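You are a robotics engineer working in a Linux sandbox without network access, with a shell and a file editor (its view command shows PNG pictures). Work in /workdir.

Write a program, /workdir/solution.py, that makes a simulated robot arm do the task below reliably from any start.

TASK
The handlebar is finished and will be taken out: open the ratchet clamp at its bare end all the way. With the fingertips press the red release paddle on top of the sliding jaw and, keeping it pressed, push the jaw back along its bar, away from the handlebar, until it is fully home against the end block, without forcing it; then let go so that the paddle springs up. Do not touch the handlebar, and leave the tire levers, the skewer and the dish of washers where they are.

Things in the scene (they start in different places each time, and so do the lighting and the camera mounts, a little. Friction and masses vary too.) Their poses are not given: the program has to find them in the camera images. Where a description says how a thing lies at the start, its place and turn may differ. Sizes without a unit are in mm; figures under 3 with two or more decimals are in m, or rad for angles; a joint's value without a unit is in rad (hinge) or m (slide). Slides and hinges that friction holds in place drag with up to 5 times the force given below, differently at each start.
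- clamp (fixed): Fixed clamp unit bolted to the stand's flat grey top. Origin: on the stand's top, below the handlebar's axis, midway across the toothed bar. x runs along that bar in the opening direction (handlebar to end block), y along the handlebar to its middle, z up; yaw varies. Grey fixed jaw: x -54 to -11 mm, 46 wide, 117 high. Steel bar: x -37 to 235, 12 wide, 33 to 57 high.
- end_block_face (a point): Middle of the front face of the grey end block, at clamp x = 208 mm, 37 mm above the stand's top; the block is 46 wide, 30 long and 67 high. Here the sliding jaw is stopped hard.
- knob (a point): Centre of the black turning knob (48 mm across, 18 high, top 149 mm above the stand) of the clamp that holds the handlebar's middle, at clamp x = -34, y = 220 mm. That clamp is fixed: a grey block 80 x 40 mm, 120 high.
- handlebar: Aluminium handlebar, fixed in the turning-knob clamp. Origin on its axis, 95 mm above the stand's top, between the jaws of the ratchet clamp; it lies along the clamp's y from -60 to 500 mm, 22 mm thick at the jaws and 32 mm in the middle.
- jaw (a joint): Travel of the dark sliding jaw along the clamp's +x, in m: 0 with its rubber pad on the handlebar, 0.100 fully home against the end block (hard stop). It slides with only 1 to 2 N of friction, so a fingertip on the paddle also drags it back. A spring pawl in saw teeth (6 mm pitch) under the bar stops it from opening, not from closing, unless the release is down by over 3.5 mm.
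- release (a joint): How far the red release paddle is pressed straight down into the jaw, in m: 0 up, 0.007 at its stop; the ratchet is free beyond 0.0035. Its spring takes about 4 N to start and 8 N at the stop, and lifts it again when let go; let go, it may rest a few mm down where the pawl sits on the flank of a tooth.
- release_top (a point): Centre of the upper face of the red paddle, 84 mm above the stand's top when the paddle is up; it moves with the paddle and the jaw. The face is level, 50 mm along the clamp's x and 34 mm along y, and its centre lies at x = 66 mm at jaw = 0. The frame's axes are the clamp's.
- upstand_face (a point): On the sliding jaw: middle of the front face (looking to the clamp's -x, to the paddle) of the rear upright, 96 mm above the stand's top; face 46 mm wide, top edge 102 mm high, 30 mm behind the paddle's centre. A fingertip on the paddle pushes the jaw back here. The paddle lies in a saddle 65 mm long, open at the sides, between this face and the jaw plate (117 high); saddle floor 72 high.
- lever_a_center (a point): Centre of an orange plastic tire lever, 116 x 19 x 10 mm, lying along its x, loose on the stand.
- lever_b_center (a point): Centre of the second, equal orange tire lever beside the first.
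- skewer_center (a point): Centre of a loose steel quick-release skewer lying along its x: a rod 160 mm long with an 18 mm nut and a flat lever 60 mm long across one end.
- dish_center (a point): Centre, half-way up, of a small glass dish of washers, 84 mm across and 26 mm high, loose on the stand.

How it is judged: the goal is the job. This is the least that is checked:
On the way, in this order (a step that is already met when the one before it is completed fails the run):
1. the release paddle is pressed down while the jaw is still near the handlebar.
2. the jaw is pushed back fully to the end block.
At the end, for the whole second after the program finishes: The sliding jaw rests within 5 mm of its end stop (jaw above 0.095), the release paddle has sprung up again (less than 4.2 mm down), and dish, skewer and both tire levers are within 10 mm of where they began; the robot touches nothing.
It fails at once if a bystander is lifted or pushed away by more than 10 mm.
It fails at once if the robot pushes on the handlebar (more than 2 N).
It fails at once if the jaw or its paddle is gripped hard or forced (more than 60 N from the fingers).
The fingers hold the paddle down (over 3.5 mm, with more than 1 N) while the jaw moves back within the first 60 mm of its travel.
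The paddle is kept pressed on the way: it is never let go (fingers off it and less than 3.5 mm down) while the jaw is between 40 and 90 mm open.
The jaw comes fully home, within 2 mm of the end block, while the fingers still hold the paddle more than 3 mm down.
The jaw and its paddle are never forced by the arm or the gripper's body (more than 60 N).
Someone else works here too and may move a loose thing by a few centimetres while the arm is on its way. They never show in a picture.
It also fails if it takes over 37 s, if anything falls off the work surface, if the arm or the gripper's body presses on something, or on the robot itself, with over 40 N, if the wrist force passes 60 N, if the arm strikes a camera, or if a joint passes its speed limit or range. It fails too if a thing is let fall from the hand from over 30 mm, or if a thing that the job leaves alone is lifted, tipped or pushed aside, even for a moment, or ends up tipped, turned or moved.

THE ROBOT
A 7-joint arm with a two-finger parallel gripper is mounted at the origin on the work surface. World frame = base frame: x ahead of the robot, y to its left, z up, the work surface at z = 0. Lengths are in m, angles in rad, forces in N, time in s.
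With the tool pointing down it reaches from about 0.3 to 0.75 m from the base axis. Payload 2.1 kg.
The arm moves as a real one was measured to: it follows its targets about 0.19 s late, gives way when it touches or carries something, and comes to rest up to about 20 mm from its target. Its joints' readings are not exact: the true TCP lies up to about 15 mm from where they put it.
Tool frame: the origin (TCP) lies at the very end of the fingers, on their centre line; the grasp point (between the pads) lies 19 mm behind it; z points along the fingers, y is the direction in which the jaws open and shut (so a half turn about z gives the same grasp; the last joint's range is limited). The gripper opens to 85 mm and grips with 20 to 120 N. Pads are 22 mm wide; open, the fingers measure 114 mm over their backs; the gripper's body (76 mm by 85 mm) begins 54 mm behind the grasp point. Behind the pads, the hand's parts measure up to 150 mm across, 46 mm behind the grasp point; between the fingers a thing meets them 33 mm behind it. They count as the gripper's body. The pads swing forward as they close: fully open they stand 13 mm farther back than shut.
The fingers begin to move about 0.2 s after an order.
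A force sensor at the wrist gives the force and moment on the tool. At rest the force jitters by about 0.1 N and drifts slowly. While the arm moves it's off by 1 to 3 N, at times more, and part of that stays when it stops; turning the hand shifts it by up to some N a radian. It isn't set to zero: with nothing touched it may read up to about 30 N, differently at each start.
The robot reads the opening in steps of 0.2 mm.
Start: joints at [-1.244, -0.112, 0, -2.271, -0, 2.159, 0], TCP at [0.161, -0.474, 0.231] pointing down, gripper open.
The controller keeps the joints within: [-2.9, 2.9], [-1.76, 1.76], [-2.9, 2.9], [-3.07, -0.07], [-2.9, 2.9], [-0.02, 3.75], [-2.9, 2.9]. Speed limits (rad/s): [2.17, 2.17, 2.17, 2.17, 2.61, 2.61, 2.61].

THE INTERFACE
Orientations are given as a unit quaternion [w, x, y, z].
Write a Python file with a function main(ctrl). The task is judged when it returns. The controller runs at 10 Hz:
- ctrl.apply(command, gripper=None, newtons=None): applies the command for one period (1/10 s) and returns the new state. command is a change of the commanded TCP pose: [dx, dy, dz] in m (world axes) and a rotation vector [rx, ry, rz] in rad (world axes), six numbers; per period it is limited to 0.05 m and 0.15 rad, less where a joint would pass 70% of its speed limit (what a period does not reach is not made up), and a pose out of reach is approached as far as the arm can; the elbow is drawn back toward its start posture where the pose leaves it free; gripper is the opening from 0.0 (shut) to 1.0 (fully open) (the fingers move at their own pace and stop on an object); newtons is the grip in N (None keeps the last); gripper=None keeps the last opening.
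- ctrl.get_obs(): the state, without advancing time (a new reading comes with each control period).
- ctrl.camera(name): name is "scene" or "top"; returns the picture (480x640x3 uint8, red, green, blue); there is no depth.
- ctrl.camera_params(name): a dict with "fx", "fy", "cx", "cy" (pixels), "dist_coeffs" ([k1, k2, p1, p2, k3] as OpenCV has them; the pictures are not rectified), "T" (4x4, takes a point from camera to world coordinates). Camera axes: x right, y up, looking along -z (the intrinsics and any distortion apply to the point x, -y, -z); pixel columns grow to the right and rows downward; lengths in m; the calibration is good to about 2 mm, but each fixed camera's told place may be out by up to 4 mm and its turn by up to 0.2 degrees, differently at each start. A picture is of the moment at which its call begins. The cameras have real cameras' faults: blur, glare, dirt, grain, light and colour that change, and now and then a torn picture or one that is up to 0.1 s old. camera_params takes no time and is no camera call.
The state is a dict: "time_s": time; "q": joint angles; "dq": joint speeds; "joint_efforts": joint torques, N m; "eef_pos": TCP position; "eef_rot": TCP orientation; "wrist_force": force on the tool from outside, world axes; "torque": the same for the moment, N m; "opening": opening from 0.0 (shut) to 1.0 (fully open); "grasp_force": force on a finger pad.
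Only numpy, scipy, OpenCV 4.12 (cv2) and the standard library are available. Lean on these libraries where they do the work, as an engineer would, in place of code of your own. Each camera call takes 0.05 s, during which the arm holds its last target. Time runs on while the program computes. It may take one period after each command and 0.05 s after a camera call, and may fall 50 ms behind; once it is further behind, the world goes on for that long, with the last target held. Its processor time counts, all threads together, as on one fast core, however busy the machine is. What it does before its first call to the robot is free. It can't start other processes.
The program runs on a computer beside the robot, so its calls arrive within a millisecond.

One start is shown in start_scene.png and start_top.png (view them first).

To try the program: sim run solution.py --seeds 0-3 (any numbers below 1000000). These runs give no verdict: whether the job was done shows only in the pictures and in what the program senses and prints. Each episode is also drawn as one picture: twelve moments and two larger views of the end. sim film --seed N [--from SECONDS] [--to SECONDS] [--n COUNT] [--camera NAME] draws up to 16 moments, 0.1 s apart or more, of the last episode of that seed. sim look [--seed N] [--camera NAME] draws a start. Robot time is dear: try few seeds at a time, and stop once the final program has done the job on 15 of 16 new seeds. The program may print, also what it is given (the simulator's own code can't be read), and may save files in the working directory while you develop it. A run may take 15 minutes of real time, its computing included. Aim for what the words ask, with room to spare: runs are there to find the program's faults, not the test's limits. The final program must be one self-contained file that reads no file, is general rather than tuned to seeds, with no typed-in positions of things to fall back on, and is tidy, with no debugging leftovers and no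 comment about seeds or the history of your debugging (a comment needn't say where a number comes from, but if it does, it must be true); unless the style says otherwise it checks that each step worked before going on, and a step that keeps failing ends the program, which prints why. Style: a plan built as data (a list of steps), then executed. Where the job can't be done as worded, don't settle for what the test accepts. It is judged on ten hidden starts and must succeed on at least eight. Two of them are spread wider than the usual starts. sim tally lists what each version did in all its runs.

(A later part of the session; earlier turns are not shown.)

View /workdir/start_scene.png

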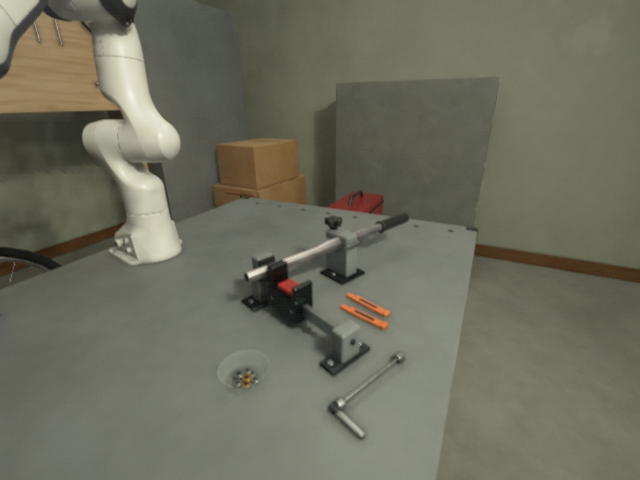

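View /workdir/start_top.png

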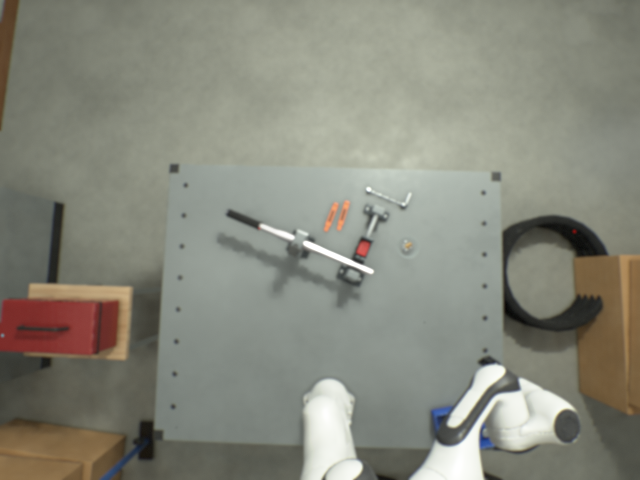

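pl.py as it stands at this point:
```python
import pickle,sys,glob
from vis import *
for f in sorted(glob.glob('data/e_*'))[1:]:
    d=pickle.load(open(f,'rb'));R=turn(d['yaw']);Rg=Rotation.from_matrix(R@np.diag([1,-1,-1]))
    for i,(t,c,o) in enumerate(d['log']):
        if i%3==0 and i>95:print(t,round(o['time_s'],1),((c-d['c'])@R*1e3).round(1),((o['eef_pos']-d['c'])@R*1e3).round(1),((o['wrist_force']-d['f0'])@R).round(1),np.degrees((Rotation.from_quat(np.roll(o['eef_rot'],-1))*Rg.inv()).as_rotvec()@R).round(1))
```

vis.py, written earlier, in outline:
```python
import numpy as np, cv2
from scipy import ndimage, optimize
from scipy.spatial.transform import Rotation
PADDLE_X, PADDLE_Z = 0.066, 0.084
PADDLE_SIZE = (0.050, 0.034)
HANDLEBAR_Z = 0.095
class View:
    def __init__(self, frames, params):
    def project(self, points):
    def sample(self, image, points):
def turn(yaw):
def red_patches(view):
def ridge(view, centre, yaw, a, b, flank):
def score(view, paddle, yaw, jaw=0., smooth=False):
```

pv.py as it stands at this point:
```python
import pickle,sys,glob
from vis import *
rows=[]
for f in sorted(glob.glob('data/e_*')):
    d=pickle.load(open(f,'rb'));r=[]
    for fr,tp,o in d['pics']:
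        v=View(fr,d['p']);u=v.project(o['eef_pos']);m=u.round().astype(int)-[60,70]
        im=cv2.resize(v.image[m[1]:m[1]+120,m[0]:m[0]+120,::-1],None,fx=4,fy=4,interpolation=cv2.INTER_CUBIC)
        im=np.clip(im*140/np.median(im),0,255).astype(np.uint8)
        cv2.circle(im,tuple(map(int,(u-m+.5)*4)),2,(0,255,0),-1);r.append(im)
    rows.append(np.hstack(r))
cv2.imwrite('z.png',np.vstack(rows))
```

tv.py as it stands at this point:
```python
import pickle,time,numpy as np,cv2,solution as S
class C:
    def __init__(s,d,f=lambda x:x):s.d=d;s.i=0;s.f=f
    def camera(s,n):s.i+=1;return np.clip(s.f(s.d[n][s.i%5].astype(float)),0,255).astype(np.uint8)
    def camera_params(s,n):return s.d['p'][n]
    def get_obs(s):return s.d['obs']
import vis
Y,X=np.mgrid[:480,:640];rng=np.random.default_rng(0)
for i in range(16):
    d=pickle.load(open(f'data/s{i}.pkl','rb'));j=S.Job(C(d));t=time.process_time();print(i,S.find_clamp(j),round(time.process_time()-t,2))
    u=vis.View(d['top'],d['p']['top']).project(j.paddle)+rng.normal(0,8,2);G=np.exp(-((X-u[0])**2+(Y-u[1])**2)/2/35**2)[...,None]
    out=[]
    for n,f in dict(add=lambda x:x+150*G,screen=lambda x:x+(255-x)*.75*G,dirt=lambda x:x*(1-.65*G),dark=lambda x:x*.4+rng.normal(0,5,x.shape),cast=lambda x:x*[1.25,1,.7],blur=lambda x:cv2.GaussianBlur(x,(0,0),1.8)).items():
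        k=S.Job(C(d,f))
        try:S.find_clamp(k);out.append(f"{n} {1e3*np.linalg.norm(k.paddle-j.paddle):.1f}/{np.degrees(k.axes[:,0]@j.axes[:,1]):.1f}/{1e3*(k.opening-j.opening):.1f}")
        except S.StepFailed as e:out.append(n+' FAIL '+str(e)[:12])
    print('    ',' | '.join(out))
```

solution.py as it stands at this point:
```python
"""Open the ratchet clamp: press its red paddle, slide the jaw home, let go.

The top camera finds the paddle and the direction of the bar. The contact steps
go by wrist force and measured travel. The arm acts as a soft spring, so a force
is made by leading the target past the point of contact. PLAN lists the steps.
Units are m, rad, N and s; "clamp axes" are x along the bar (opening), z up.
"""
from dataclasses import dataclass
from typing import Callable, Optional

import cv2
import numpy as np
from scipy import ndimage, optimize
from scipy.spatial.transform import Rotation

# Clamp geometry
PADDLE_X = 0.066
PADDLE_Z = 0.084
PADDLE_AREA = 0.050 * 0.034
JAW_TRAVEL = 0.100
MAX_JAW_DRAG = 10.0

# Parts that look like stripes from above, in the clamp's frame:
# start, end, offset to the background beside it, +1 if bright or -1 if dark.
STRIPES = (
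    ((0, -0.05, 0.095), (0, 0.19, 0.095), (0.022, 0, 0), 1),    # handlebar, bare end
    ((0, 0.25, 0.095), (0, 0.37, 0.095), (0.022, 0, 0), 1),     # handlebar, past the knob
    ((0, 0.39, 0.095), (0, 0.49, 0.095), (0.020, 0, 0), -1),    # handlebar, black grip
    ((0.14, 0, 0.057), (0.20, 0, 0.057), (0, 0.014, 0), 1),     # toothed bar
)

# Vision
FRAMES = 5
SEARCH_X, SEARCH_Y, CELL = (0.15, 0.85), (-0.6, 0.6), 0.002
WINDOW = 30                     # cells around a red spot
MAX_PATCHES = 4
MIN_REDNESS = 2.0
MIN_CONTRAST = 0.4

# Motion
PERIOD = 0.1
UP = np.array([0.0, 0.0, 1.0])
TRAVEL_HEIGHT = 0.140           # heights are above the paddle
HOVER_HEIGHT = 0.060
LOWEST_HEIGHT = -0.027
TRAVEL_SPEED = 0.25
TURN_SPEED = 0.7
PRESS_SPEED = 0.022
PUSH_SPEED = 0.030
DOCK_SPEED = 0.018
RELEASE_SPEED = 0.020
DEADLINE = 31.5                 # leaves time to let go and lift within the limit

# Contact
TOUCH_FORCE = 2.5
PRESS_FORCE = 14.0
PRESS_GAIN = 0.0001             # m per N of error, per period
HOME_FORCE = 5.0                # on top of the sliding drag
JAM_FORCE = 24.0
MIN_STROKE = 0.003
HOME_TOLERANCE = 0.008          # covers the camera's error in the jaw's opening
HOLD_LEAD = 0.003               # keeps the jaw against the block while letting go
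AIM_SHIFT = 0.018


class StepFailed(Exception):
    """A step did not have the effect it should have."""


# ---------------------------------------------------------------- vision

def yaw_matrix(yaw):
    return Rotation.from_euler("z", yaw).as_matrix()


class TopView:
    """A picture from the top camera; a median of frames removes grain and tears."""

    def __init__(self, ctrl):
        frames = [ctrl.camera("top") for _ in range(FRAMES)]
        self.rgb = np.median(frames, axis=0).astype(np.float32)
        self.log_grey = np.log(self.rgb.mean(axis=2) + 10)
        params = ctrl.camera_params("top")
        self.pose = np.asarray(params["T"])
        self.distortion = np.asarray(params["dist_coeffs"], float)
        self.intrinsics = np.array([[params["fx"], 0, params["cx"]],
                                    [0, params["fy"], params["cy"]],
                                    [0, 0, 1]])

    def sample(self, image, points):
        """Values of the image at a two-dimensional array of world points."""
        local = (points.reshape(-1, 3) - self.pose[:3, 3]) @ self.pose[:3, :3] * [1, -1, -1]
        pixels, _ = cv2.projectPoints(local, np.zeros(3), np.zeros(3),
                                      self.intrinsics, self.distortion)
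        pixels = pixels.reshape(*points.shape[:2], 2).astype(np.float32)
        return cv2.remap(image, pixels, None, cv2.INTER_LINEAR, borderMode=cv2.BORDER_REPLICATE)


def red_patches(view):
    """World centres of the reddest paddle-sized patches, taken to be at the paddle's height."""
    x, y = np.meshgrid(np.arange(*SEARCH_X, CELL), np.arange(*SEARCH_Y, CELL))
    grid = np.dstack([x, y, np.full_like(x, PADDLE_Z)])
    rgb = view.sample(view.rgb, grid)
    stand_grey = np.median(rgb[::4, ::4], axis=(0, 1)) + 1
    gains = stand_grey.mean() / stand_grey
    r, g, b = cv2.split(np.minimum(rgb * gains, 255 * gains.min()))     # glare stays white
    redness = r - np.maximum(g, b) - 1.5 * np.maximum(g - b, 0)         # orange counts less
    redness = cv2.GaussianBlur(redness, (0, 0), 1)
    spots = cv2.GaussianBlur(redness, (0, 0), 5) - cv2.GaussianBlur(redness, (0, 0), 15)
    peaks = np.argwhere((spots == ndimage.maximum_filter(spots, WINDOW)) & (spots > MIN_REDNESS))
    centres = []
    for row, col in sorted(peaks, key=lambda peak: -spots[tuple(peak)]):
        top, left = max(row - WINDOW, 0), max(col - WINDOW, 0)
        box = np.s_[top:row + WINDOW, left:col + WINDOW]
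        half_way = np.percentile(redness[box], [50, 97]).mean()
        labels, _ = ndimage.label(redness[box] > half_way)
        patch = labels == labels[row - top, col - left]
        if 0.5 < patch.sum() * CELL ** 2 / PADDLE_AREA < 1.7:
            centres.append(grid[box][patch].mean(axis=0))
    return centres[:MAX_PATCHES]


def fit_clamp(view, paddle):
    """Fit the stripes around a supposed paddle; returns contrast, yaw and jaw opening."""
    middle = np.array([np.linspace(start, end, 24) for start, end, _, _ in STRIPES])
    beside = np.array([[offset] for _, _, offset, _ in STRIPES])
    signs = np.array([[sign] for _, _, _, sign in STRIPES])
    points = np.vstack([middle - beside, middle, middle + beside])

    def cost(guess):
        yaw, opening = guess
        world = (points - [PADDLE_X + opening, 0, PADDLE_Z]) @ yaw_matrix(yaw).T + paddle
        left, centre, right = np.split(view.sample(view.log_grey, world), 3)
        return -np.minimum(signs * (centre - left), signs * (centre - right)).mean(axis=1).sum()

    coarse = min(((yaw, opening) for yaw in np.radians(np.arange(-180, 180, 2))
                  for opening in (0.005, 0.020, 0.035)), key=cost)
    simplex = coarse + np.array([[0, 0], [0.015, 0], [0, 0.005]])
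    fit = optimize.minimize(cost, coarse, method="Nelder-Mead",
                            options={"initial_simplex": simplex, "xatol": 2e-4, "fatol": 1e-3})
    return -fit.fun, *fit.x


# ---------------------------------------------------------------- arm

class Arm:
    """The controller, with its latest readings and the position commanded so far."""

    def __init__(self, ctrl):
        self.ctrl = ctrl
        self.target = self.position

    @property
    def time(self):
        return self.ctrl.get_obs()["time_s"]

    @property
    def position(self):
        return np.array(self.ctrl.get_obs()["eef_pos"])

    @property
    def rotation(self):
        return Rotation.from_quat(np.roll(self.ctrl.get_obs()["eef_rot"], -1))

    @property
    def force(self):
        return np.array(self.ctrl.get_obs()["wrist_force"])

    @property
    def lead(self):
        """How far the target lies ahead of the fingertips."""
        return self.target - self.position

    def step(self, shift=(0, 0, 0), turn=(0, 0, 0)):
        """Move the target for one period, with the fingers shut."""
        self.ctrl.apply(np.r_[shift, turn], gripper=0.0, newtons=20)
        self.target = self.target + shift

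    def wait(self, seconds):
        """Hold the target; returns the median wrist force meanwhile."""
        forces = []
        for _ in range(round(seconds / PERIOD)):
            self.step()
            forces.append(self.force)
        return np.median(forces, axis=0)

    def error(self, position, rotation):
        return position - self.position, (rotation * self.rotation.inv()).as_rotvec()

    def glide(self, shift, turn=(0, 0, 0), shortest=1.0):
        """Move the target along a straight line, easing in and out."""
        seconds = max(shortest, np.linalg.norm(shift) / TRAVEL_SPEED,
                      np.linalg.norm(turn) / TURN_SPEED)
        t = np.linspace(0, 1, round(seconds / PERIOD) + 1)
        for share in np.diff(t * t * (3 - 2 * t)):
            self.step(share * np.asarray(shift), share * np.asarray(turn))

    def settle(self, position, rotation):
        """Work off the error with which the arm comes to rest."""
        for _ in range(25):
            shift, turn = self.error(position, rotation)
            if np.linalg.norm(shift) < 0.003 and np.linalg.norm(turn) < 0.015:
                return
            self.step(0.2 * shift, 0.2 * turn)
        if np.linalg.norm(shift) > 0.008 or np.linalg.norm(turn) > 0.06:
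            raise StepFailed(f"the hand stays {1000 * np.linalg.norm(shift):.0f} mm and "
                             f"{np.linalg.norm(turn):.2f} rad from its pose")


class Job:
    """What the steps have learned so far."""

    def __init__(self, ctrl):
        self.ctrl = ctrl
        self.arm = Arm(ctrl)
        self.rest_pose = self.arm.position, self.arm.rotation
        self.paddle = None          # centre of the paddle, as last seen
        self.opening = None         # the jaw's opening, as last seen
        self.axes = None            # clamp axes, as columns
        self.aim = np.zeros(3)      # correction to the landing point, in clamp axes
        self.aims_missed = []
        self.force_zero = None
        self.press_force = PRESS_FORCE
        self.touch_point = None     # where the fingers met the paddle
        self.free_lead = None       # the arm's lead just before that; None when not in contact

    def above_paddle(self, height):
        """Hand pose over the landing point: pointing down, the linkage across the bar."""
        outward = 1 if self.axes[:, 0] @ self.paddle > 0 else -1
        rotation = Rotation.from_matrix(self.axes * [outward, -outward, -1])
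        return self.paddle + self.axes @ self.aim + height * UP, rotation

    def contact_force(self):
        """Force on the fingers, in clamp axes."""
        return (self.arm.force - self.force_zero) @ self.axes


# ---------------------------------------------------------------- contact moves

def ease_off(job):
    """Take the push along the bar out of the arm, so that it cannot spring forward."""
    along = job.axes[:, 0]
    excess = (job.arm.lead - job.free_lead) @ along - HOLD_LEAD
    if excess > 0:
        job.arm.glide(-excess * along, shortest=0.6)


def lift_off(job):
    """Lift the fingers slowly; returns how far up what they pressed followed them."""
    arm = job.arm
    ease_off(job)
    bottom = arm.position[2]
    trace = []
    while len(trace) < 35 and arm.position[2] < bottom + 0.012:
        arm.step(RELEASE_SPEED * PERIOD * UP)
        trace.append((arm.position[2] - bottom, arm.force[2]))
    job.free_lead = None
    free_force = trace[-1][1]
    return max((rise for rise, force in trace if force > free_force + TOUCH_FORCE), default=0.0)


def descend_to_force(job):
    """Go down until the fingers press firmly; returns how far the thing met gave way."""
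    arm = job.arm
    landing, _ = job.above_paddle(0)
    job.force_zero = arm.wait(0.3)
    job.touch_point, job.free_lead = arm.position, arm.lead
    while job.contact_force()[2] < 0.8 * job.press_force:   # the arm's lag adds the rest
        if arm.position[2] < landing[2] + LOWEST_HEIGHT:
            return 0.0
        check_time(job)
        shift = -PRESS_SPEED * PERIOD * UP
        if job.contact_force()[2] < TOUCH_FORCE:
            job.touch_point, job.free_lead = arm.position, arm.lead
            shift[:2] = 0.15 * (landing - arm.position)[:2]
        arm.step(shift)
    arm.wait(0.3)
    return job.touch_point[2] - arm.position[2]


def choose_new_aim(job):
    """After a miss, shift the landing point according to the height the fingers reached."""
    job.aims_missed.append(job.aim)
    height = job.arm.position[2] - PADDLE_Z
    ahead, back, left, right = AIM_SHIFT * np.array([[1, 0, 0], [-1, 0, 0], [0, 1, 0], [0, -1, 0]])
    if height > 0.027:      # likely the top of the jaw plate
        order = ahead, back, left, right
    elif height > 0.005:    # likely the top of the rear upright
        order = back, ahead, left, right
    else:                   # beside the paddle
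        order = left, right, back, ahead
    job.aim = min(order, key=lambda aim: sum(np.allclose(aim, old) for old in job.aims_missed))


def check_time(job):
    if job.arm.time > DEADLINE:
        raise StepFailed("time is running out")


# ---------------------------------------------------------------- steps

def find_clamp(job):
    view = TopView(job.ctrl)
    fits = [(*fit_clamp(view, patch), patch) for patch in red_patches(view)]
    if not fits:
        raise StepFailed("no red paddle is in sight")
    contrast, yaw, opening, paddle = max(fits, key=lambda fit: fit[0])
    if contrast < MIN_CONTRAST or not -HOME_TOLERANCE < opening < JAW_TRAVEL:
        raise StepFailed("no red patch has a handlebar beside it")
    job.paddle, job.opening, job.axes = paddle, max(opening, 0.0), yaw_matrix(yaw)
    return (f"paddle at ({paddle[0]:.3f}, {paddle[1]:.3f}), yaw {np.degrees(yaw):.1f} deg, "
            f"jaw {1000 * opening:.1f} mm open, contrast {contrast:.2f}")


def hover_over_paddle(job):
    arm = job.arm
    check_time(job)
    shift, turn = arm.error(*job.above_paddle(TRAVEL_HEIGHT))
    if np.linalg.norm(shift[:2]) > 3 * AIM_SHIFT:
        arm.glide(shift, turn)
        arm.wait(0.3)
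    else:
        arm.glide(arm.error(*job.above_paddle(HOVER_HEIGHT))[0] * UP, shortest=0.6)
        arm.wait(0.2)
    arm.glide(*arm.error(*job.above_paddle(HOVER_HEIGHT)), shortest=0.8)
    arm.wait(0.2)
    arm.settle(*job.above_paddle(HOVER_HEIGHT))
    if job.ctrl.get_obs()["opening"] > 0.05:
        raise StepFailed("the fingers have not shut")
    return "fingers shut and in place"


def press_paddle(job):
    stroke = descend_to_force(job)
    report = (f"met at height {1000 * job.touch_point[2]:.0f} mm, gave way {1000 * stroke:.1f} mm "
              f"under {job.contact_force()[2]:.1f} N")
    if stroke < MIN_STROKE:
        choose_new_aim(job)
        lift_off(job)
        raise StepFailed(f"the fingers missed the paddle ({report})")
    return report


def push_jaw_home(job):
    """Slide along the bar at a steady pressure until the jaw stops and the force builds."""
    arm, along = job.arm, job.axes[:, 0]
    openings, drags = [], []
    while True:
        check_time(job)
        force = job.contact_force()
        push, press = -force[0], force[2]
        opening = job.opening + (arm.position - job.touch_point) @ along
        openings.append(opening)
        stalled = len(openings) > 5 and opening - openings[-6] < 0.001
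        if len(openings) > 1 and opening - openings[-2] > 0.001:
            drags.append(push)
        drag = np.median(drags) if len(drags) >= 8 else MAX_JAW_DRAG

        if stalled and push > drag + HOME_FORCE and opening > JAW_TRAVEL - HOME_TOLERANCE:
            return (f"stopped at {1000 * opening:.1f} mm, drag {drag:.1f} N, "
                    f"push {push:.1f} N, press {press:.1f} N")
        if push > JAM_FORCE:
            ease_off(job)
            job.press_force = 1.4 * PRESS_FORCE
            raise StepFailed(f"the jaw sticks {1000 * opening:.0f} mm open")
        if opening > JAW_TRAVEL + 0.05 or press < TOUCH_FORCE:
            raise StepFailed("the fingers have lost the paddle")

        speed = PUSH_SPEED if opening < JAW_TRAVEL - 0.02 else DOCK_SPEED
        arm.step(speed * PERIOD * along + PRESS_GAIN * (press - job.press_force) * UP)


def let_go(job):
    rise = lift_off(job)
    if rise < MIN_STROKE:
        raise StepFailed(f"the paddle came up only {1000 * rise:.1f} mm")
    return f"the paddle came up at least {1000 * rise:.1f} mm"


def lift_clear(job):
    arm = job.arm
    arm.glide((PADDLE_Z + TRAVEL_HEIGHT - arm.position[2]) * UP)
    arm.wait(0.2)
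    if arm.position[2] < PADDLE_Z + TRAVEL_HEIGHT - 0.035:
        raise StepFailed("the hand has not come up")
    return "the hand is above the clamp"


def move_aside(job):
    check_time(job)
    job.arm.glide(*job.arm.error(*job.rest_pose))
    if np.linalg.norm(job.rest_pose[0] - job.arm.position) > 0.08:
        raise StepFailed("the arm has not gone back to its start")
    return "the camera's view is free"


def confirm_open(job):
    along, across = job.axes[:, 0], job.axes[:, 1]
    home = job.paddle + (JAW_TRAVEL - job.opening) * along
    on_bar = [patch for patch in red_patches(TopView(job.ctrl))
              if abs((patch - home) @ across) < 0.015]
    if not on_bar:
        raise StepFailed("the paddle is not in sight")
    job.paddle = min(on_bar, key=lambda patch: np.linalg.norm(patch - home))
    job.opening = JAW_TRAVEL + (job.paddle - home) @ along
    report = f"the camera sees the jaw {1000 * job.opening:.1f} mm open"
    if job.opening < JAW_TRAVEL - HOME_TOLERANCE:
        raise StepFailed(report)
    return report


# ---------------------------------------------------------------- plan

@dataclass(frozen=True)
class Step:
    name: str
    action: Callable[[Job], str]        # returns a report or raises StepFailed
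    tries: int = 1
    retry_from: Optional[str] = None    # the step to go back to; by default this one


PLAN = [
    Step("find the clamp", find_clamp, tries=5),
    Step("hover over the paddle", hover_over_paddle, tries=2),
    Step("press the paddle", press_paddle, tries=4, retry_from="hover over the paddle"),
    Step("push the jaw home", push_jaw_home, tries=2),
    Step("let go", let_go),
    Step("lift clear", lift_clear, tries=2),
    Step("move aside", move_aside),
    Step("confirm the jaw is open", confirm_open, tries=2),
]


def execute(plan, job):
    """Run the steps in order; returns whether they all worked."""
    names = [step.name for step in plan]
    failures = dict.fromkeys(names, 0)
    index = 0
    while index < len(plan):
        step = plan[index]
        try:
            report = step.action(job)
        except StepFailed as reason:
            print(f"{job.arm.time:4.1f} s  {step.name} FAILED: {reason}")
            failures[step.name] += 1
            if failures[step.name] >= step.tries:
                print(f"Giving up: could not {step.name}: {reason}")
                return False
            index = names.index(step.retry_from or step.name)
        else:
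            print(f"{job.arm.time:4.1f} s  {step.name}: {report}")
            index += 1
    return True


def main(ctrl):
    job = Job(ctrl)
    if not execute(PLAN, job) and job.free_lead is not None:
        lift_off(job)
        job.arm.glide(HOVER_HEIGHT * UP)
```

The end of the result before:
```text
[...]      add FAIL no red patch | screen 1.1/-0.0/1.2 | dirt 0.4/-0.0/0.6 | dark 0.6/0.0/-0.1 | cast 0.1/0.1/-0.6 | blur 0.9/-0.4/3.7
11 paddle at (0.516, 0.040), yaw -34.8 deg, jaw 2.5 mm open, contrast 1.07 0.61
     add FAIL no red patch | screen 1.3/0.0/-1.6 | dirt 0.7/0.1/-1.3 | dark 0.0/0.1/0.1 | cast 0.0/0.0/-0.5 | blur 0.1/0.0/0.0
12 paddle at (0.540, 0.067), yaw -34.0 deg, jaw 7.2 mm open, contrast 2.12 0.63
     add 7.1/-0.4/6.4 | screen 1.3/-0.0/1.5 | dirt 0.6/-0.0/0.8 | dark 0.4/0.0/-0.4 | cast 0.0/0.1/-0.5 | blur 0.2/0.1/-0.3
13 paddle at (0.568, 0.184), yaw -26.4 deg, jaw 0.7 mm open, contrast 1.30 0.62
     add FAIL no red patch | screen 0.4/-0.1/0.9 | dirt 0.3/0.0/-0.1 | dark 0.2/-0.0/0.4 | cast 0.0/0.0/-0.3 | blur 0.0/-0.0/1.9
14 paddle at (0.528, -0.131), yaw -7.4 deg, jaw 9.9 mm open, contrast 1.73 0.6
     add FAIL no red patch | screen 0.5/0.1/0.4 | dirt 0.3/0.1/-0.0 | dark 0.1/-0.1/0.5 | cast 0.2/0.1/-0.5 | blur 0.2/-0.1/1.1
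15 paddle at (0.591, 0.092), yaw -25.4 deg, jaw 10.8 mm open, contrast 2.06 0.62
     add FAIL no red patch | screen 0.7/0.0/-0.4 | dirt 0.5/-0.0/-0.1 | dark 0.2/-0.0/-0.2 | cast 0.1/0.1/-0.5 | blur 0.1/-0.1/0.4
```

```bash
cd /workdir; cat > wrap.txt <<'E'

import pickle
_main=main
BIAS={}
_find=find_clamp
def _f(job):
    global J
    r=_find(job);J=job;J.p0=job.paddle.copy();J.key=int(round(job.paddle[1]*100))
    job.paddle=job.paddle+job.axes@np.array(BIAS.get(J.key,(0,0,0)))/1e3
    return r+f' bias {BIAS.get(J.key)}'
PLAN[0]=Step("find the clamp",_f,tries=5)
class W:
    def __init__(s,c):s.c=c;s.log=[];s.cmd=np.array(c.get_obs()['eef_pos'])
    def __getattr__(s,n):return getattr(s.c,n)
    def apply(s,a,**k):
        o=s.c.apply(a,**k);s.cmd=s.cmd+a[:3];s.log.append((s.cmd,o));return o
PICS=[]
def _p(job):
    r=press_paddle(job);PICS.append(([job.ctrl.camera('scene') for _ in range(3)],job.ctrl.get_obs()));return r
PLAN[2]=Step("press the paddle",_p,tries=PLAN[2].tries,retry_from=PLAN[2].retry_from)
def main(ctrl):
    w=W(ctrl);_main(w)
    PICS.append(([ctrl.camera('scene') for _ in range(3)],dict(eef_pos=J.paddle)))
    f='data/r_%d.pkl'%round(J.p0[1]*1e3);print(f)
    pickle.dump(dict(log=w.log,R=J.axes,c=J.p0,f0=J.force_zero,pics=PICS,p=ctrl.camera_params('scene')),open(f,'wb'))
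E
cat solution.py wrap.txt > dev.py; sim run dev.py --seeds 5-8
cat > pl.py <<'E'
import pickle,sys,numpy as np
np.set_printoptions(suppress=True)
d=pickle.load(open(sys.argv[1],'rb'));R=d['R']
for c,o in d['log'][::int(sys.argv[4])]:
    if float(sys.argv[2])<o['time_s']<float(sys.argv[3]):print(round(o['time_s'],1),((c-d['c'])@R*1e3).round(1),((o['eef_pos']-d['c'])@R*1e3).round(1),((o['wrist_force']-d['f0'])@R).round(1))
E
python3 pl.py data/r_-52.pkl 3 19 2
```

```text
seed 5: ran (23.97 s, 0.47 s of it while the program computed)
  peaks (forces smoothed over 0.04 s; joint_speed as a share of its limit): {'wrist_N': 19.97, 'joint_speed': 0.33}
  printed:
     0.7 s  find the clamp: paddle at (0.563, 0.134), yaw -17.8 deg, jaw -0.2 mm open, contrast 1.42 bias None
     6.0 s  hover over the paddle: fingers shut and in place
    10.5 s  press the paddle: met at height 88 mm, gave way 6.2 mm under 12.8 N
    15.0 s  push the jaw home: stopped at 99.2 mm, drag 5.7 N, push 10.7 N, press 15.5 N
    17.9 s  let go: the paddle came up at least 6.2 mm
    19.1 s  lift clear: the hand is above the clamp
    22.2 s  move aside: the camera's view is free
    22.5 s  confirm the jaw is open: the camera sees the jaw 99.0 mm open
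    data/r_134.pkl
seed 6: ran (22.16 s, 0.56 s of it while the program computed)
  peaks (forces smoothed over 0.04 s; joint_speed as a share of its limit): {'wrist_N': 20.15, 'joint_speed': 0.28}
  printed:
     0.7 s  find the clamp: paddle at (0.553, -0.052), yaw -24.7 deg, jaw 28.8 mm open, contrast 2.16 bias None
     5.5 s  hover over the paddle: fingers shut and in place
    10.1 s  press the paddle: met at height 88 mm, gave way 6.4 mm under 12.8 N
    13.8 s  push the jaw home: stopped at 104.3 mm, drag 5.1 N, push 10.3 N, press 15.3 N
    16.8 s  let go: the paddle came up at least 6.1 mm
    17.9 s  lift clear: the hand is above the clamp
    20.4 s  move aside: the camera's view is free
    20.7 s  confirm the jaw is open: the camera sees the jaw 103.9 mm open
    data/r_-52.pkl
seed 7: ran (22.16 s, 0.56 s of it while the program computed)
  peaks (forces smoothed over 0.04 s; joint_speed as a share of its limit): {'wrist_N': 19.75, 'joint_speed': 0.25}
  printed:
     0.7 s  find the clamp: paddle at (0.507, -0.069), yaw -8.7 deg, jaw 1.4 mm open, contrast 2.43 bias None
     5.2 s  hover over the paddle: fingers shut and in place
     9.7 s  press the paddle: met at height 87 mm, gave way 6.1 mm under 12.5 N
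    13.8 s  push the jaw home: stopped at 94.3 mm, drag 4.9 N, push 10.0 N, press 15.4 N
    16.7 s  let go: the paddle came up at least 6.2 mm
    17.9 s  lift clear: the hand is above the clamp
    20.3 s  move aside: the camera's view is free
    20.7 s  confirm the jaw is open: the camera sees the jaw 95.2 mm open
    data/r_-69.pkl
seed 8: ran (23.03 s, 0.43 s of it while the program computed)
  peaks (forces smoothed over 0.04 s; joint_speed as a share of its limit): {'wrist_N': 19.58, 'joint_speed': 0.32}
  printed:
     0.6 s  find the clamp: paddle at (0.493, 0.144), yaw 16.1 deg, jaw 21.2 mm open, contrast 1.94 bias None
     5.8 s  hover over the paddle: fingers shut and in place
    10.4 s  press the paddle: met at height 90 mm, gave way 8.3 mm under 12.5 N
    14.1 s  push the jaw home: stopped at 99.9 mm, drag 4.6 N, push 9.9 N, press 15.3 N
    17.0 s  let go: the paddle came up at least 6.5 mm
    18.2 s  lift clear: the hand is above the clamp
    21.3 s  move aside: the camera's view is free
    21.6 s  confirm the jaw is open: the camera sees the jaw 100.2 mm open
    data/r_144.pkl
seed 5 drawn, picture: /workdir/pics/film_22_5.png
seed 6 drawn, picture: /workdir/pics/film_22_6.png
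seed 7 drawn, picture: /workdir/pics/film_22_7.png
seed 8 drawn, picture: /workdir/pics/film_22_8.png
4 run
3.2 [  0.  -0. 140.] [ -3.    2.2 137. ] [0.2 1.1 0.2]
3.4 [  0.1  -0.1 136.7] [ -0.8   1.  136.8] [0.  0.2 0.1]
3.6 [  0.5  -0.6 115.7] [ -1.    0.1 134.3] [0.1 0.1 0.7]
3.8 [ 1.1 -1.4 87.6] [ -1.2  -0.8 118.3] [-0.2  0.5  0.9]
4.0 [ 1.5 -2.  66.6] [ 0.1 -1.4 89. ] [-0.2  0.3 -0. ]
4.2 [ 1.6 -2.  63.3] [ 0.3 -1.6 66. ] [ 0.3  0.6 -0.9]
4.4 [ 1.5 -1.7 63. ] [ 0.5 -1.7 61. ] [-0.1  0.4  0.2]
4.6 [ 1.1 -1.1 62.6] [ 2.5 -0.7 61.2] [-0.  -0.3  0.3]
4.8 [-0.1 -1.  62.1] [ 4.1  0.3 60.4] [0.1 0.1 0.2]
5.0 [-1.7 -1.2 62.2] [ 4.   0.3 58.2] [ 0.   0.2 -0.1]
5.2 [-3.3 -1.2 63.1] [ 3.2 -0.5 57.3] [-0.1 -0.  -0.2]
5.4 [-4.5 -0.9 64.1] [ 2.2 -1.5 58.3] [-0.1  0.1 -0. ]
5.6 [-4.9 -0.6 64.4] [ 0.9 -1.4 59.8] [-0.1 -0.1  0. ]
5.8 [-4.9 -0.6 64.4] [ 0.3 -1.4 60.4] [ 0.   0.  -0.1]
6.0 [-5.  -0.2 60. ] [ 0.2 -1.5 59.9] [ 0.1  0.3 -0.1]
6.2 [-5.   0.3 55.6] [-0.9 -1.6 57.5] [-0.2  0.3  0.2]
6.4 [-4.6  0.8 51.2] [-2.2 -1.8 54.8] [-0.3  0.2 -0.1]
6.6 [-3.9  1.3 46.8] [-3.2 -1.9 52.3] [-0.  -0.  -0.2]
6.8 [-2.9  1.9 42.4] [-2.9 -1.6 48.7] [0.1 0.3 0.2]
7.0 [-2.1  2.3 38. ] [-2.3 -1.2 43.9] [-0.2  0.   0.1]
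7.2 [-1.4  2.7 33.6] [-1.6 -0.8 39.2] [ 0.1  0.  -0.1]
7.4 [-1.   2.9 29.2] [-1.1 -0.5 34.8] [0.1 0.3 0.4]
7.6 [-0.7  3.  24.8] [-0.5 -0.2 30.5] [ 0.  -0.1 -0.1]
7.8 [-0.6  3.  20.4] [-0.   0.1 26.2] [-0.1  0.1  0.1]
8.0 [-0.6  3.  16. ] [ 0.4  0.2 21.8] [ 0.2  0.1 -0.1]
8.2 [-0.7  2.9 11.6] [ 0.4  0.3 17.3] [ 0.1 -0.1  0. ]
8.4 [-0.8  2.8  7.2] [ 0.3  0.3 12.9] [-0.1  0.4 -0. ]
8.6 [-0.9  2.8  2.8] [0.2 0.2 8.5] [-0.3  0.2  0.2]
8.8 [-1.   2.7 -1.6] [0.1 0.2 4.1] [-0.   0.3 -0.1]
9.0 [-1.   2.7 -6. ] [0.  0.2 2.5] [-2.  -0.4  5.3]
9.2 [ -1.    2.7 -10.4] [-0.   0.2  2. ] [-1.6 -0.6  5.4]
9.4 [ -1.    2.7 -14.8] [0.  0.2 0.1] [-1.3 -0.7  6.1]
9.6 [ -1.    2.7 -19.2] [ 0.1  0.3 -2.2] [-4.1 -1.3 12.2]
9.8 [ -1.    2.7 -19.2] [ 0.1  0.3 -2.3] [-3.9 -1.5 12.7]
10.2 [  2.    2.7 -19.3] [ 0.1  0.3 -2.3] [-4.1 -1.3 13. ]
10.3 [  8.    2.7 -19.5] [ 0.2  0.2 -2.3] [-4.7 -0.6 12.7]
10.6 [ 14.    2.7 -19.9] [ 0.6  0.2 -2.2] [-5.2 -0.2 11. ]
10.8 [ 20.    2.7 -20.4] [ 5.   0.2 -2.1] [-5.4 -1.2 11.2]
10.9 [ 26.    2.7 -20.9] [12.   0.1 -2.1] [-5.7 -1.3 12. ]
11.2 [ 32.    2.7 -21.3] [19.3  0.1 -2. ] [-4.8 -0.8 12.3]
11.3 [ 38.    2.7 -21.6] [26.5  0.  -1.9] [-5.3 -1.4 12.7]
11.6 [ 44.    2.7 -21.9] [33.2 -0.  -1.8] [-5.2 -1.5 13. ]
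11.8 [ 50.    2.7 -22.1] [39.2 -0.1 -1.8] [-4.9 -1.5 13.1]
11.9 [ 56.    2.7 -22.3] [45.2 -0.1 -1.7] [-5.  -2.1 12.7]
12.2 [ 62.    2.7 -22.5] [51.1 -0.2 -1.7] [-5.1 -1.8 13. ]
12.3 [ 66.8   2.7 -22.7] [57.  -0.2 -1.6] [-4.7 -2.3 13.5]
12.6 [ 70.4   2.7 -22.9] [62.2 -0.2 -1.6] [-4.8 -2.  13.6]
12.8 [ 74.    2.7 -23. ] [66.  -0.3 -1.5] [-5.3 -2.3 13.2]
12.9 [ 77.6   2.7 -23.1] [69.5 -0.3 -1.5] [-5.  -2.1 13.4]
13.2 [ 81.2   2.7 -23.3] [73.  -0.3 -1.5] [-5.  -1.8 13.1]
13.3 [ 84.8   2.7 -23.5] [75.2 -0.3 -1.5] [-6.2 -2.4 12.9]
13.6 [ 88.4   2.7 -23.6] [75.3 -0.4 -1.5] [-8.2 -2.5 14.3]
13.8 [ 92.    2.7 -23.5] [75.4 -0.4 -1.6] [-9.3 -2.4 15.3]
13.9 [ 92.6   2.7 -23.4] [75.6 -0.4 -1.6] [-11.1  -2.6  15.4]
14.2 [ 85.7   2.7 -23.4] [75.6 -0.4 -1.6] [-10.8  -2.7  15.8]
14.3 [ 78.7   2.7 -23.4] [75.4 -0.4 -1.7] [-9.7 -2.5 17.1]
14.6 [ 77.5   2.7 -21.4] [75.3 -0.4 -1.7] [-8.6 -2.1 16.8]
14.8 [ 77.5   2.7 -17.4] [75.3 -0.4 -1.6] [-8.4 -1.9 14.9]
14.9 [ 77.5   2.7 -13.4] [75.4 -0.4 -1.5] [-8.  -1.9 13. ]
15.2 [77.5  2.7 -9.4] [75.4 -0.4 -1.4] [-7.7 -1.6 11.1]
15.3 [77.5  2.7 -5.4] [75.4 -0.4 -1.3] [-7.5 -1.5  9.1]
15.6 [77.5  2.7 -1.4] [75.4 -0.4 -1.2] [-6.9 -1.4  7. ]
15.8 [77.5  2.7  2.6] [75.4 -0.4  0. ] [-6.8 -1.3  6.5]
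15.9 [77.5  2.7  6.6] [76.3 -0.1  3. ] [-4.7 -1.3  4.8]
16.1 [77.5  2.7 10.6] [77.3  0.2  5.4] [-0.1  0.1  0.4]
16.4 [77.5  2.7 14.6] [77.7  0.3  5.8] [-0.3  0.1 -0.1]
16.6 [77.5  2.7 18.6] [79.6  0.9  7.6] [0.3 0.3 0. ]
16.8 [77.5  2.7 22.6] [81.3  1.4 10.9] [ 0.5  0.1 -0.4]
16.9 [77.5  2.7 36. ] [82.7  1.9 15.3] [ 0.1  0.1 -0.1]
17.1 [77.5  2.7 68.1] [83.3  1.8 28.3] [ 0.1  0.4 -1.3]
17.4 [ 77.5   2.7 106.3] [84.6  1.8 60.9] [-0.6  0.5 -1.1]
17.6 [ 77.5   2.7 138.3] [ 84.8   1.3 102.5] [ 0.9  0.7 -0.6]
17.8 [ 77.5   2.7 151.7] [ 84.    0.8 135.8] [0.8 0.5 0.7]
17.9 [ 77.5   2.7 151.7] [ 83.7   0.7 148.4] [-0.   0.3  0.5]
18.1 [ 72.3  -8.1 151.6] [ 83.3   0.5 148.3] [ 0.2  0.4 -0.3]
18.4 [ 57.9 -37.9 151.4] [ 82.2  -7.3 146.7] [0.3 1.  0.2]
18.6 [ 36.1 -82.8 151. ] [ 71.  -39.7 144.2] [ 0.9  1.7 -1. ]
18.8 [   8.9 -139.2  150.5] [ 48.8 -90.4 145.9] [0.9 1.5 0. ]
18.9 [ -22.1 -203.1  149.9] [  20.3 -150.7  147.7] [ 0.3  1.2 -0. ]
```

```bash
cd /workdir; cat > pv.py <<'E'
import pickle,sys,glob
from vis import *
cols=[]
for f in sys.argv[1:]:
    d=pickle.load(open(f'data/r_{f}.pkl','rb'));r=[]
    for fr,o in (d['pics'][0],d['pics'][-1]):
        v=View(fr,d['p']);u=v.project(o['eef_pos']);m=u.round().astype(int)-[45,45]
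        im=cv2.resize(v.image[m[1]:m[1]+110,m[0]:m[0]+110,::-1],None,fx=4,fy=4,interpolation=cv2.INTER_CUBIC)
        r.append(np.clip(im*140/np.median(im),0,255).astype(np.uint8))
    cols.append(np.vstack(r))
cv2.imwrite('z.png',np.hstack(cols))
E
python3 pv.py 134 -52 -69 144
cat > te.py <<'E'
import pickle,numpy as np,solution as S
from scipy import optimize
exec(open('tv.py').read().split('import vis')[0])
truth={3:2,4:15,5:.8,6:24.9,7:6.2,8:21}
H=[((0,-.055,.095),(0,-.028,.095),(.011,0,0),1),((0,.03,.095),(0,.13,.095),(.011,0,0),1),((0,.30,.095),(0,.37,.095),(.011,0,0),1),((0,.39,.095),(0,.49,.095),(.015,0,0),-1),((.145,0,.057),(.2,0,.057),(0,.006,0),1)]
F=[((.223,.04,.006),(.223,.046,.006),(.017,0,0),-1),((.223,-.04,.006),(.223,-.046,.006),(.017,0,0),-1)]
for i in range(16):
    d=pickle.load(open(f'data/s{i}.pkl','rb'));j=S.Job(C(d));S.find_clamp(j);v=S.TopView(C(d));yaw=np.arctan2(j.axes[1,0],j.axes[0,0]);out=[]
    for ST,op in((H,np.minimum),(H,np.add),(H+F,np.add)):
        m=np.array([np.linspace(a,b,24) for a,b,_,_ in ST]);h=np.array([[o] for _,_,o,_ in ST]);sg=np.array([[s[3]] for s in ST]);e=h/np.linalg.norm(h,axis=2,keepdims=True)*.004
        P=np.vstack([m-h-e,m-h+e,m+h-e,m+h+e])
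        def cost(g):
            a,b,c,dd=np.split(v.sample(v.log_grey,(P-[.066+g[1],0,.084])@S.yaw_matrix(g[0]).T+j.paddle),4);return -op(sg*(b-a),sg*(c-dd)).mean(1).sum()
        x=np.array([yaw,j.opening]);r=optimize.minimize(cost,x,method='Nelder-Mead',options=dict(initial_simplex=x+[[0,0],[.01,0],[0,.003]]))
        out.append(f'{np.degrees(r.x[0]):6.1f} {r.x[1]*1e3:5.1f}')
    print(i,truth.get(i),'\t',f'{np.degrees(yaw):6.1f} {j.opening*1e3:5.1f}','|',' | '.join(out))
E
python3 te.py
```

View /workdir/z.png

```text
0 None 	  -44.5  22.8 |  -44.5  25.1 |  -44.6  24.7 |  -44.5  24.2
1 None 	    9.7   7.3 |    9.9   8.6 |    9.8   9.3 |    9.9   8.7
2 None 	  -48.6  13.5 |  -48.8  15.0 |  -48.8  15.2 |  -48.8  14.8
3 2 	    4.1   0.0 |    3.4   1.9 |    3.5   1.5 |    3.3   2.5
4 15 	  -22.0  14.6 |  -22.5  18.0 |  -22.0  16.2 |  -22.0  15.7
5 0.8 	  -17.9   0.0 |  -18.1   2.8 |  -17.9   2.7 |  -17.8   2.4
6 24.9 	  -24.6  27.9 |  -24.9  29.1 |  -24.5  28.3 |  -24.4  26.9
7 6.2 	   -8.7   1.2 |   -9.3   3.0 |   -9.5   4.0 |   -9.6   4.7
8 21 	   16.2  21.3 |   15.6  25.5 |   15.8  24.3 |   16.1  22.8
9 None 	    4.5  12.6 |    4.2  17.6 |    4.2  17.6 |    4.3  17.3
10 None 	  -32.3  14.1 |  -32.5  17.5 |  -32.4  17.1 |  -32.3  16.7
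11 None 	  -34.8   2.5 |  -34.8   4.9 |  -34.7   4.5 |  -34.7   4.2
12 None 	  -34.0   7.2 |  -34.2   8.9 |  -34.2   8.7 |  -34.2   8.7
13 None 	  -26.4   0.7 |  -26.4   1.7 |  -26.3   2.6 |  -26.3   2.1
14 None 	   -7.4   9.9 |   -8.2  13.9 |   -8.2  12.8 |   -8.3  13.4
15 None 	  -25.4  10.8 |  -25.9  13.7 |  -25.8  11.8 |  -25.8  13.1
```

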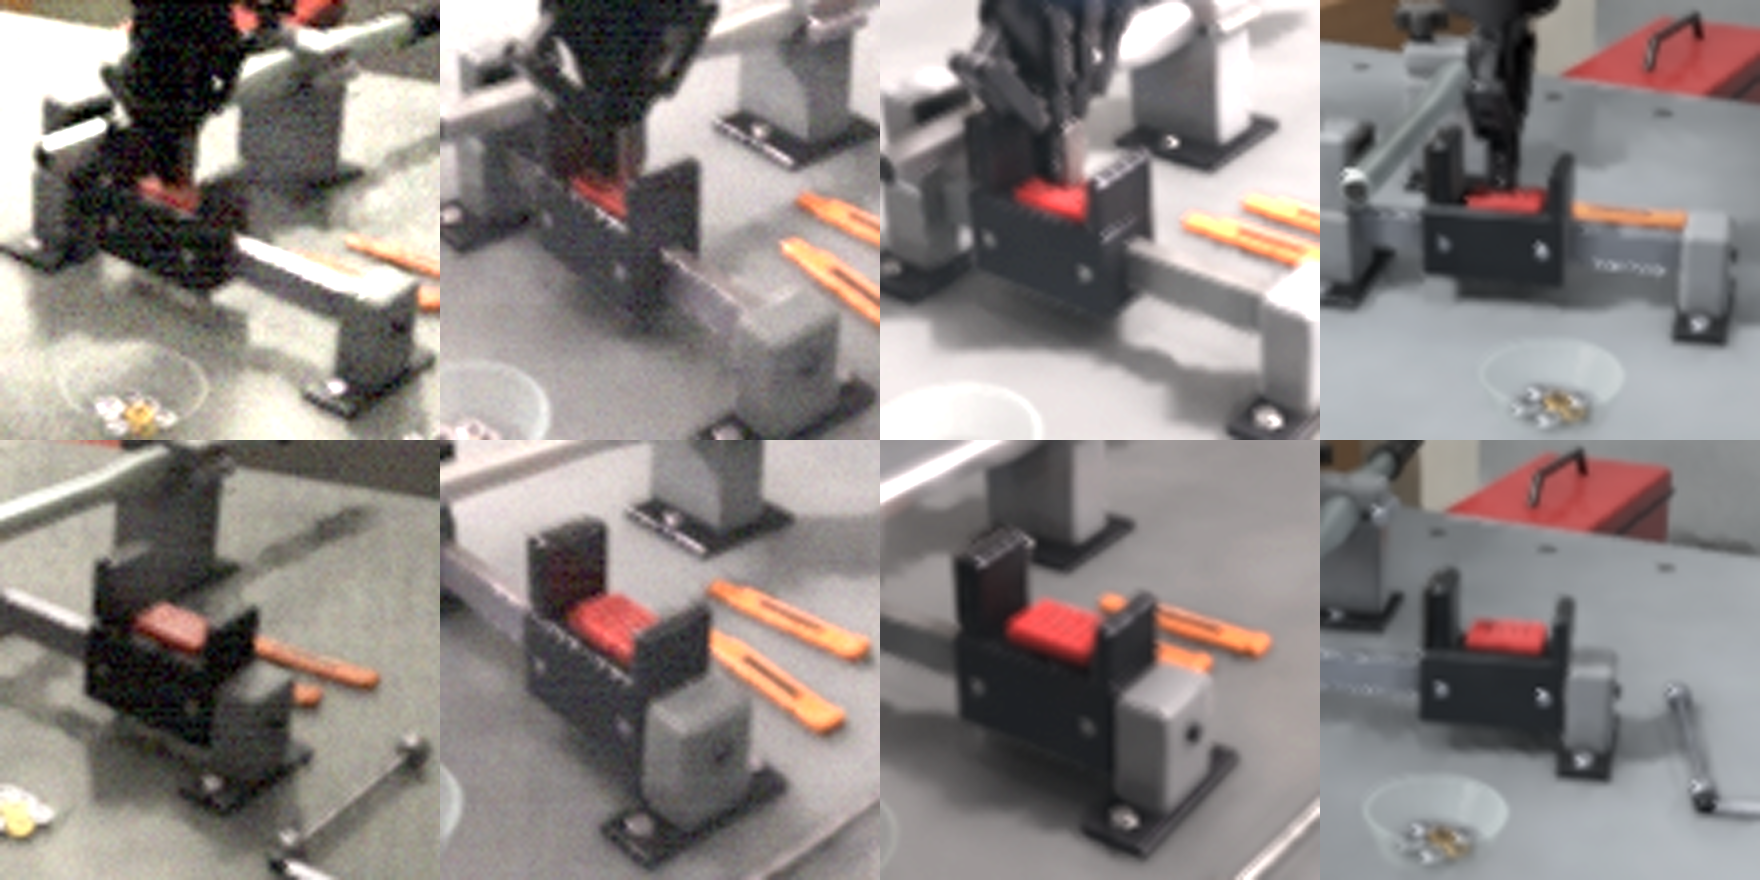

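```bash
cd /workdir; python3 - <<'E'
s=open('solution.py').read()
a=s.index('# Parts that look');b=s.index('# Vision')
s=s[:a]+'''# Parts that look like stripes from above, in the clamp's frame:
# start, end, half the width, +1 if brighter than the stand or -1 if darker.
STRIPES = (
    ((0, -0.055, 0.095), (0, -0.028, 0.095), 0.011, 1),             # handlebar, bare end
    ((0, 0.030, 0.095), (0, 0.130, 0.095), 0.011, 1),               # handlebar, before the knob
    ((0, 0.300, 0.095), (0, 0.370, 0.095), 0.011, 1),               # handlebar, past the knob
    ((0, 0.390, 0.095), (0, 0.490, 0.095), 0.015, -1),              # handlebar, black grip
    ((0.145, 0, 0.057), (0.200, 0, 0.057), 0.006, 1),               # toothed bar
    ((0.223, 0.040, 0.006), (0.223, 0.046, 0.006), 0.017, -1),      # end block's foot, left
    ((0.223, -0.040, 0.006), (0.223, -0.046, 0.006), 0.017, -1),    # end block's foot, right
)

'''+s[b:]
a=s.index('def fit_clamp');b=s.index('# ---------------------------------------------------------------- arm')
s=s[:a]+'''def stripe_samples(band):
    """Points just inside and outside the stripes' edges: [in/out, edge, stripe, point, xyz]."""
    starts, ends, half_widths, _ = map(np.array, zip(*STRIPES))
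    middle = np.linspace(starts, ends, 12, axis=1)
    across = np.cross(UP, ends - starts) / np.linalg.norm(ends - starts, axis=1, keepdims=True)
    return np.array([[middle + side * (distances[:, None] * across)[:, None] for side in (-1, 1)]
                     for distances in (np.maximum(half_widths - band, 0), half_widths + band)])


def fit_clamp(view, paddle):
    """Fit the stripes around a supposed paddle; returns contrast, yaw and jaw opening."""
    signs = np.array([[stripe[-1]] for stripe in STRIPES])
    wide, narrow = stripe_samples(0.010), stripe_samples(0.004)

    def edges(points, yaw, opening):
        world = (points - [PADDLE_X + opening, 0, PADDLE_Z]) @ yaw_matrix(yaw).T + paddle
        inside, outside = view.sample(view.log_grey, world.reshape(2, -1, 3))
        return signs * (inside - outside).reshape(points.shape[1:-1])

    def contrast(guess):
        return edges(wide, *guess).min(axis=0).mean()

    coarse = max(((yaw, opening) for yaw in np.radians(np.arange(-180, 180, 2))
                  for opening in (0.005, 0.017, 0.029, 0.041)), key=contrast)
    simplex = coarse + np.array([[0, 0], [0.015, 0], [0, 0.005]])
    fit = optimize.minimize(lambda guess: -edges(narrow, *guess).mean(), coarse,
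                            method="Nelder-Mead", options={"initial_simplex": simplex})
    return contrast(fit.x), *fit.x


'''+s[b:]
s=s.replace("MIN_CONTRAST = 0.4","MIN_CONTRAST = 0.09")
s=s.replace("HOME_TOLERANCE = 0.008          # covers the camera's error in the jaw's opening","HOME_ZONE = 0.014               # a hard stop this near the full travel is the end block\nHOME_TOLERANCE = 0.006          # for the jaw's opening as the camera sees it")
s=s.replace("drag + HOME_FORCE and opening > JAW_TRAVEL - HOME_TOLERANCE","drag + HOME_FORCE and opening > JAW_TRAVEL - HOME_ZONE").replace("not -HOME_TOLERANCE <","not -HOME_ZONE <")
open('solution.py','w').write(s)
E
python3 tv.py
cat solution.py - > dev.py <<'E'
def main(ctrl):
    job=Job(ctrl);print(find_clamp(job));hover_over_paddle(job);arm=job.arm;rot=job.above_paddle(0)[1];ys=[]
    P=lambda y,z:job.paddle+job.axes@[0,y,z]
    for s in(-1,1):
        arm.glide(*arm.error(P(s*.058,.06),rot));arm.wait(.2)
        arm.glide(*arm.error(P(s*.058,-.022),rot));arm.wait(.2);arm.settle(P(s*.058,-.022),rot)
        job.force_zero=arm.wait(.3)
        for _ in range(40):
            arm.step(job.axes@[0,-s*.002,0])
            if s*job.contact_force()[1]>4:break
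        p=(arm.position-job.paddle)@job.axes*1e3;ys.append(p[1]);print(p.round(1),job.contact_force().round(1),arm.time)
        arm.glide(job.axes@[0,s*.025,0],shortest=.5);arm.glide(.085*UP,shortest=.7);arm.wait(.2)
    print('centre',np.mean(ys).round(1),'half',(np.diff(ys)/2).round(1))
E
sim run dev.py --seeds 7-10
```

```text
0 paddle at (0.540, -0.132), yaw -44.5 deg, jaw 24.2 mm open, contrast 0.36 0.71
     add 5.4/-0.0/-5.0 | screen 0.3/0.0/-0.3 | dirt 0.3/-0.0/-0.3 | dark 0.3/0.0/-0.1 | cast 0.2/0.0/-0.1 | blur 0.7/-0.1/1.1
1 paddle at (0.526, 0.052), yaw 9.9 deg, jaw 8.7 mm open, contrast 0.37 0.72
     add 4.0/0.1/-0.4 | screen 0.1/-0.1/0.8 | dirt 0.2/-0.0/0.1 | dark 0.4/-0.1/0.2 | cast 0.1/0.0/-0.0 | blur 0.3/-0.0/0.1
2 paddle at (0.483, -0.167), yaw -48.8 deg, jaw 14.7 mm open, contrast 0.42 0.7
     add 0.1/0.1/-0.3 | screen 1.5/0.1/0.3 | dirt 0.6/0.0/0.3 | dark 0.3/0.1/-0.9 | cast 0.0/0.0/0.0 | blur 0.2/0.1/-0.3
3 paddle at (0.569, -0.074), yaw 3.3 deg, jaw 2.4 mm open, contrast 0.39 0.63
     add 2.2/0.1/1.3 | screen 1.0/0.2/-0.3 | dirt 0.7/0.0/0.8 | dark 0.9/-0.0/0.9 | cast 0.1/0.0/-0.1 | blur 0.2/0.0/0.6
4 paddle at (0.556, -0.059), yaw -22.0 deg, jaw 15.7 mm open, contrast 0.39 0.7
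     add 0.2/0.0/0.0 | screen 0.7/0.1/-0.3 | dirt 0.3/0.1/-0.1 | dark 0.3/-0.0/0.8 | cast 0.0/0.0/0.1 | blur 0.2/-0.2/0.9
5 paddle at (0.563, 0.134), yaw -17.9 deg, jaw 2.5 mm open, contrast 0.34 0.69
     add FAIL no red patch | screen 1.1/0.1/-0.0 | dirt 0.5/0.0/0.1 | dark 0.2/0.1/-0.7 | cast 0.1/-0.0/0.1 | blur 0.1/-0.1/0.0
6 paddle at (0.552, -0.052), yaw -24.4 deg, jaw 26.8 mm open, contrast 0.44 0.68
     add 0.1/0.0/0.4 | screen 0.8/-0.0/-0.1 | dirt 0.7/-0.0/-0.4 | dark 0.8/-0.1/1.0 | cast 0.1/0.0/0.4 | blur 0.6/-0.2/1.6
7 paddle at (0.507, -0.069), yaw -9.6 deg, jaw 4.7 mm open, contrast 0.44 0.72
     add 5.2/0.2/2.2 | screen 0.2/0.2/-1.1 | dirt 0.1/0.0/0.1 | dark 0.0/-0.1/0.4 | cast 0.1/-0.0/0.0 | blur 0.5/0.1/-0.7
8 paddle at (0.493, 0.145), yaw 16.1 deg, jaw 22.8 mm open, contrast 0.36 0.67
     add 0.1/-0.0/0.0 | screen 1.4/-0.1/-0.7 | dirt 0.8/0.0/-0.7 | dark 0.5/0.1/-1.0 | cast 0.0/0.0/-0.0 | blur 0.1/-0.1/0.7
9 paddle at (0.551, 0.045), yaw 4.2 deg, jaw 17.3 mm open, contrast 0.24 0.72
     add FAIL no red patch | screen 1.3/0.1/0.3 | dirt 0.7/0.0/0.7 | dark 0.2/-0.0/0.1 | cast 0.6/-0.0/0.6 | blur 0.3/-0.1/-0.1
10 paddle at (0.531, -0.159), yaw -32.3 deg, jaw 16.6 mm open, contrast 0.36 0.71
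     add FAIL no red patch | screen 1.1/0.0/1.0 | dirt 0.4/0.0/0.2 | dark 0.6/-0.1/0.6 | cast 0.1/0.0/-0.2 | blur 0.9/-0.2/1.3
11 paddle at (0.516, 0.040), yaw -34.6 deg, jaw 4.1 mm open, contrast 0.20 0.68
     add FAIL no red patch | screen 1.3/-0.0/-1.2 | dirt 0.7/-0.1/-0.4 | dark 0.0/0.0/0.1 | cast 0.0/-0.1/0.0 | blur 0.1/-0.0/-0.1
12 paddle at (0.540, 0.067), yaw -34.2 deg, jaw 8.8 mm open, contrast 0.40 0.71
     add 7.1/-2.4/21.5 | screen 1.3/0.0/0.8 | dirt 0.6/0.0/0.3 | dark 0.4/-0.1/-0.4 | cast 0.0/0.0/-0.1 | blur 0.2/0.0/0.1
13 paddle at (0.568, 0.184), yaw -26.3 deg, jaw 2.1 mm open, contrast 0.26 0.73
     add FAIL no red patch | screen 0.4/0.1/-0.4 | dirt 0.3/0.0/-0.2 | dark 0.2/-0.1/0.6 | cast 0.0/-0.0/0.0 | blur 0.0/-0.1/0.4
14 paddle at (0.528, -0.131), yaw -8.3 deg, jaw 13.5 mm open, contrast 0.33 0.69
     add FAIL no red patch | screen 0.5/0.0/0.4 | dirt 0.3/0.0/0.2 | dark 0.1/-0.1/-0.1 | cast 0.2/0.0/-0.2 | blur 0.2/-0.0/0.2
15 paddle at (0.591, 0.092), yaw -25.8 deg, jaw 13.1 mm open, contrast 0.35 0.7
     add FAIL no red patch | screen 0.7/0.1/-1.6 | dirt 0.5/-0.0/-0.6 | dark 0.2/0.0/-0.3 | cast 0.1/0.0/-0.1 | blur 0.1/0.1/-0.2
seed 7: ran (19.96 s, 0.51 s of it while the program computed)
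  peaks (forces smoothed over 0.04 s; joint_speed as a share of its limit): {'wrist_N': 6.3, 'joint_speed': 0.25}
  printed:
    paddle at (0.507, -0.069), yaw -9.6 deg, jaw 4.7 mm open, contrast 0.44
    [  2.1 -40.2 -22.5] [-1.  -4.2  0.4] 10.3583
    [  1.7  33.3 -23.1] [-1.6  4.9  1.9] 17.2583
    centre -3.5 half [36.8]
seed 8: ran (20.45 s, 0.5 s of it while the program computed)
  peaks (forces smoothed over 0.04 s; joint_speed as a share of its limit): {'wrist_N': 5.49, 'joint_speed': 0.32}
  printed:
    paddle at (0.493, 0.144), yaw 16.1 deg, jaw 22.6 mm open, contrast 0.36
    [  2.3 -39.7 -22.4] [-0.3 -4.1  0.5] 10.95
    [  0.2  34.  -22.5] [-1.6  4.5  0.4] 17.75
    centre -2.8 half [36.8]
seed 9: ran (20.52 s, 0.47 s of it while the program computed)
  peaks (forces smoothed over 0.04 s; joint_speed as a share of its limit): {'wrist_N': 5.59, 'joint_speed': 0.26}
  printed:
    paddle at (0.551, 0.045), yaw 4.3 deg, jaw 17.4 mm open, contrast 0.24
    [  1.4 -43.3 -22.2] [-0.9 -4.5  1.5] 10.825
    [  1.1  30.2 -22.3] [-1.3  4.6  1.5] 17.825
    centre -6.6 half [36.7]
seed 10: ran (20.07 s, 0.42 s of it while the program computed)
  peaks (forces smoothed over 0.04 s; joint_speed as a share of its limit): {'wrist_N': 5.09, 'joint_speed': 0.21}
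  printed:
    paddle at (0.531, -0.159), yaw -32.3 deg, jaw 16.6 mm open, contrast 0.36
    [  1.8 -41.2 -22.2] [-1.1 -4.1  1.3] 9.9667
    [  4.5  32.3 -29.3] [-0.4  4.2 -0.3] 17.3667
    centre -4.4 half [36.7]
seed 7 drawn, picture: /workdir/pics/film_26_7.png
seed 8 drawn, picture: /workdir/pics/film_26_8.png
seed 9 drawn, picture: /workdir/pics/film_26_9.png
seed 10 drawn, picture: /workdir/pics/film_26_10.png
4 run
```

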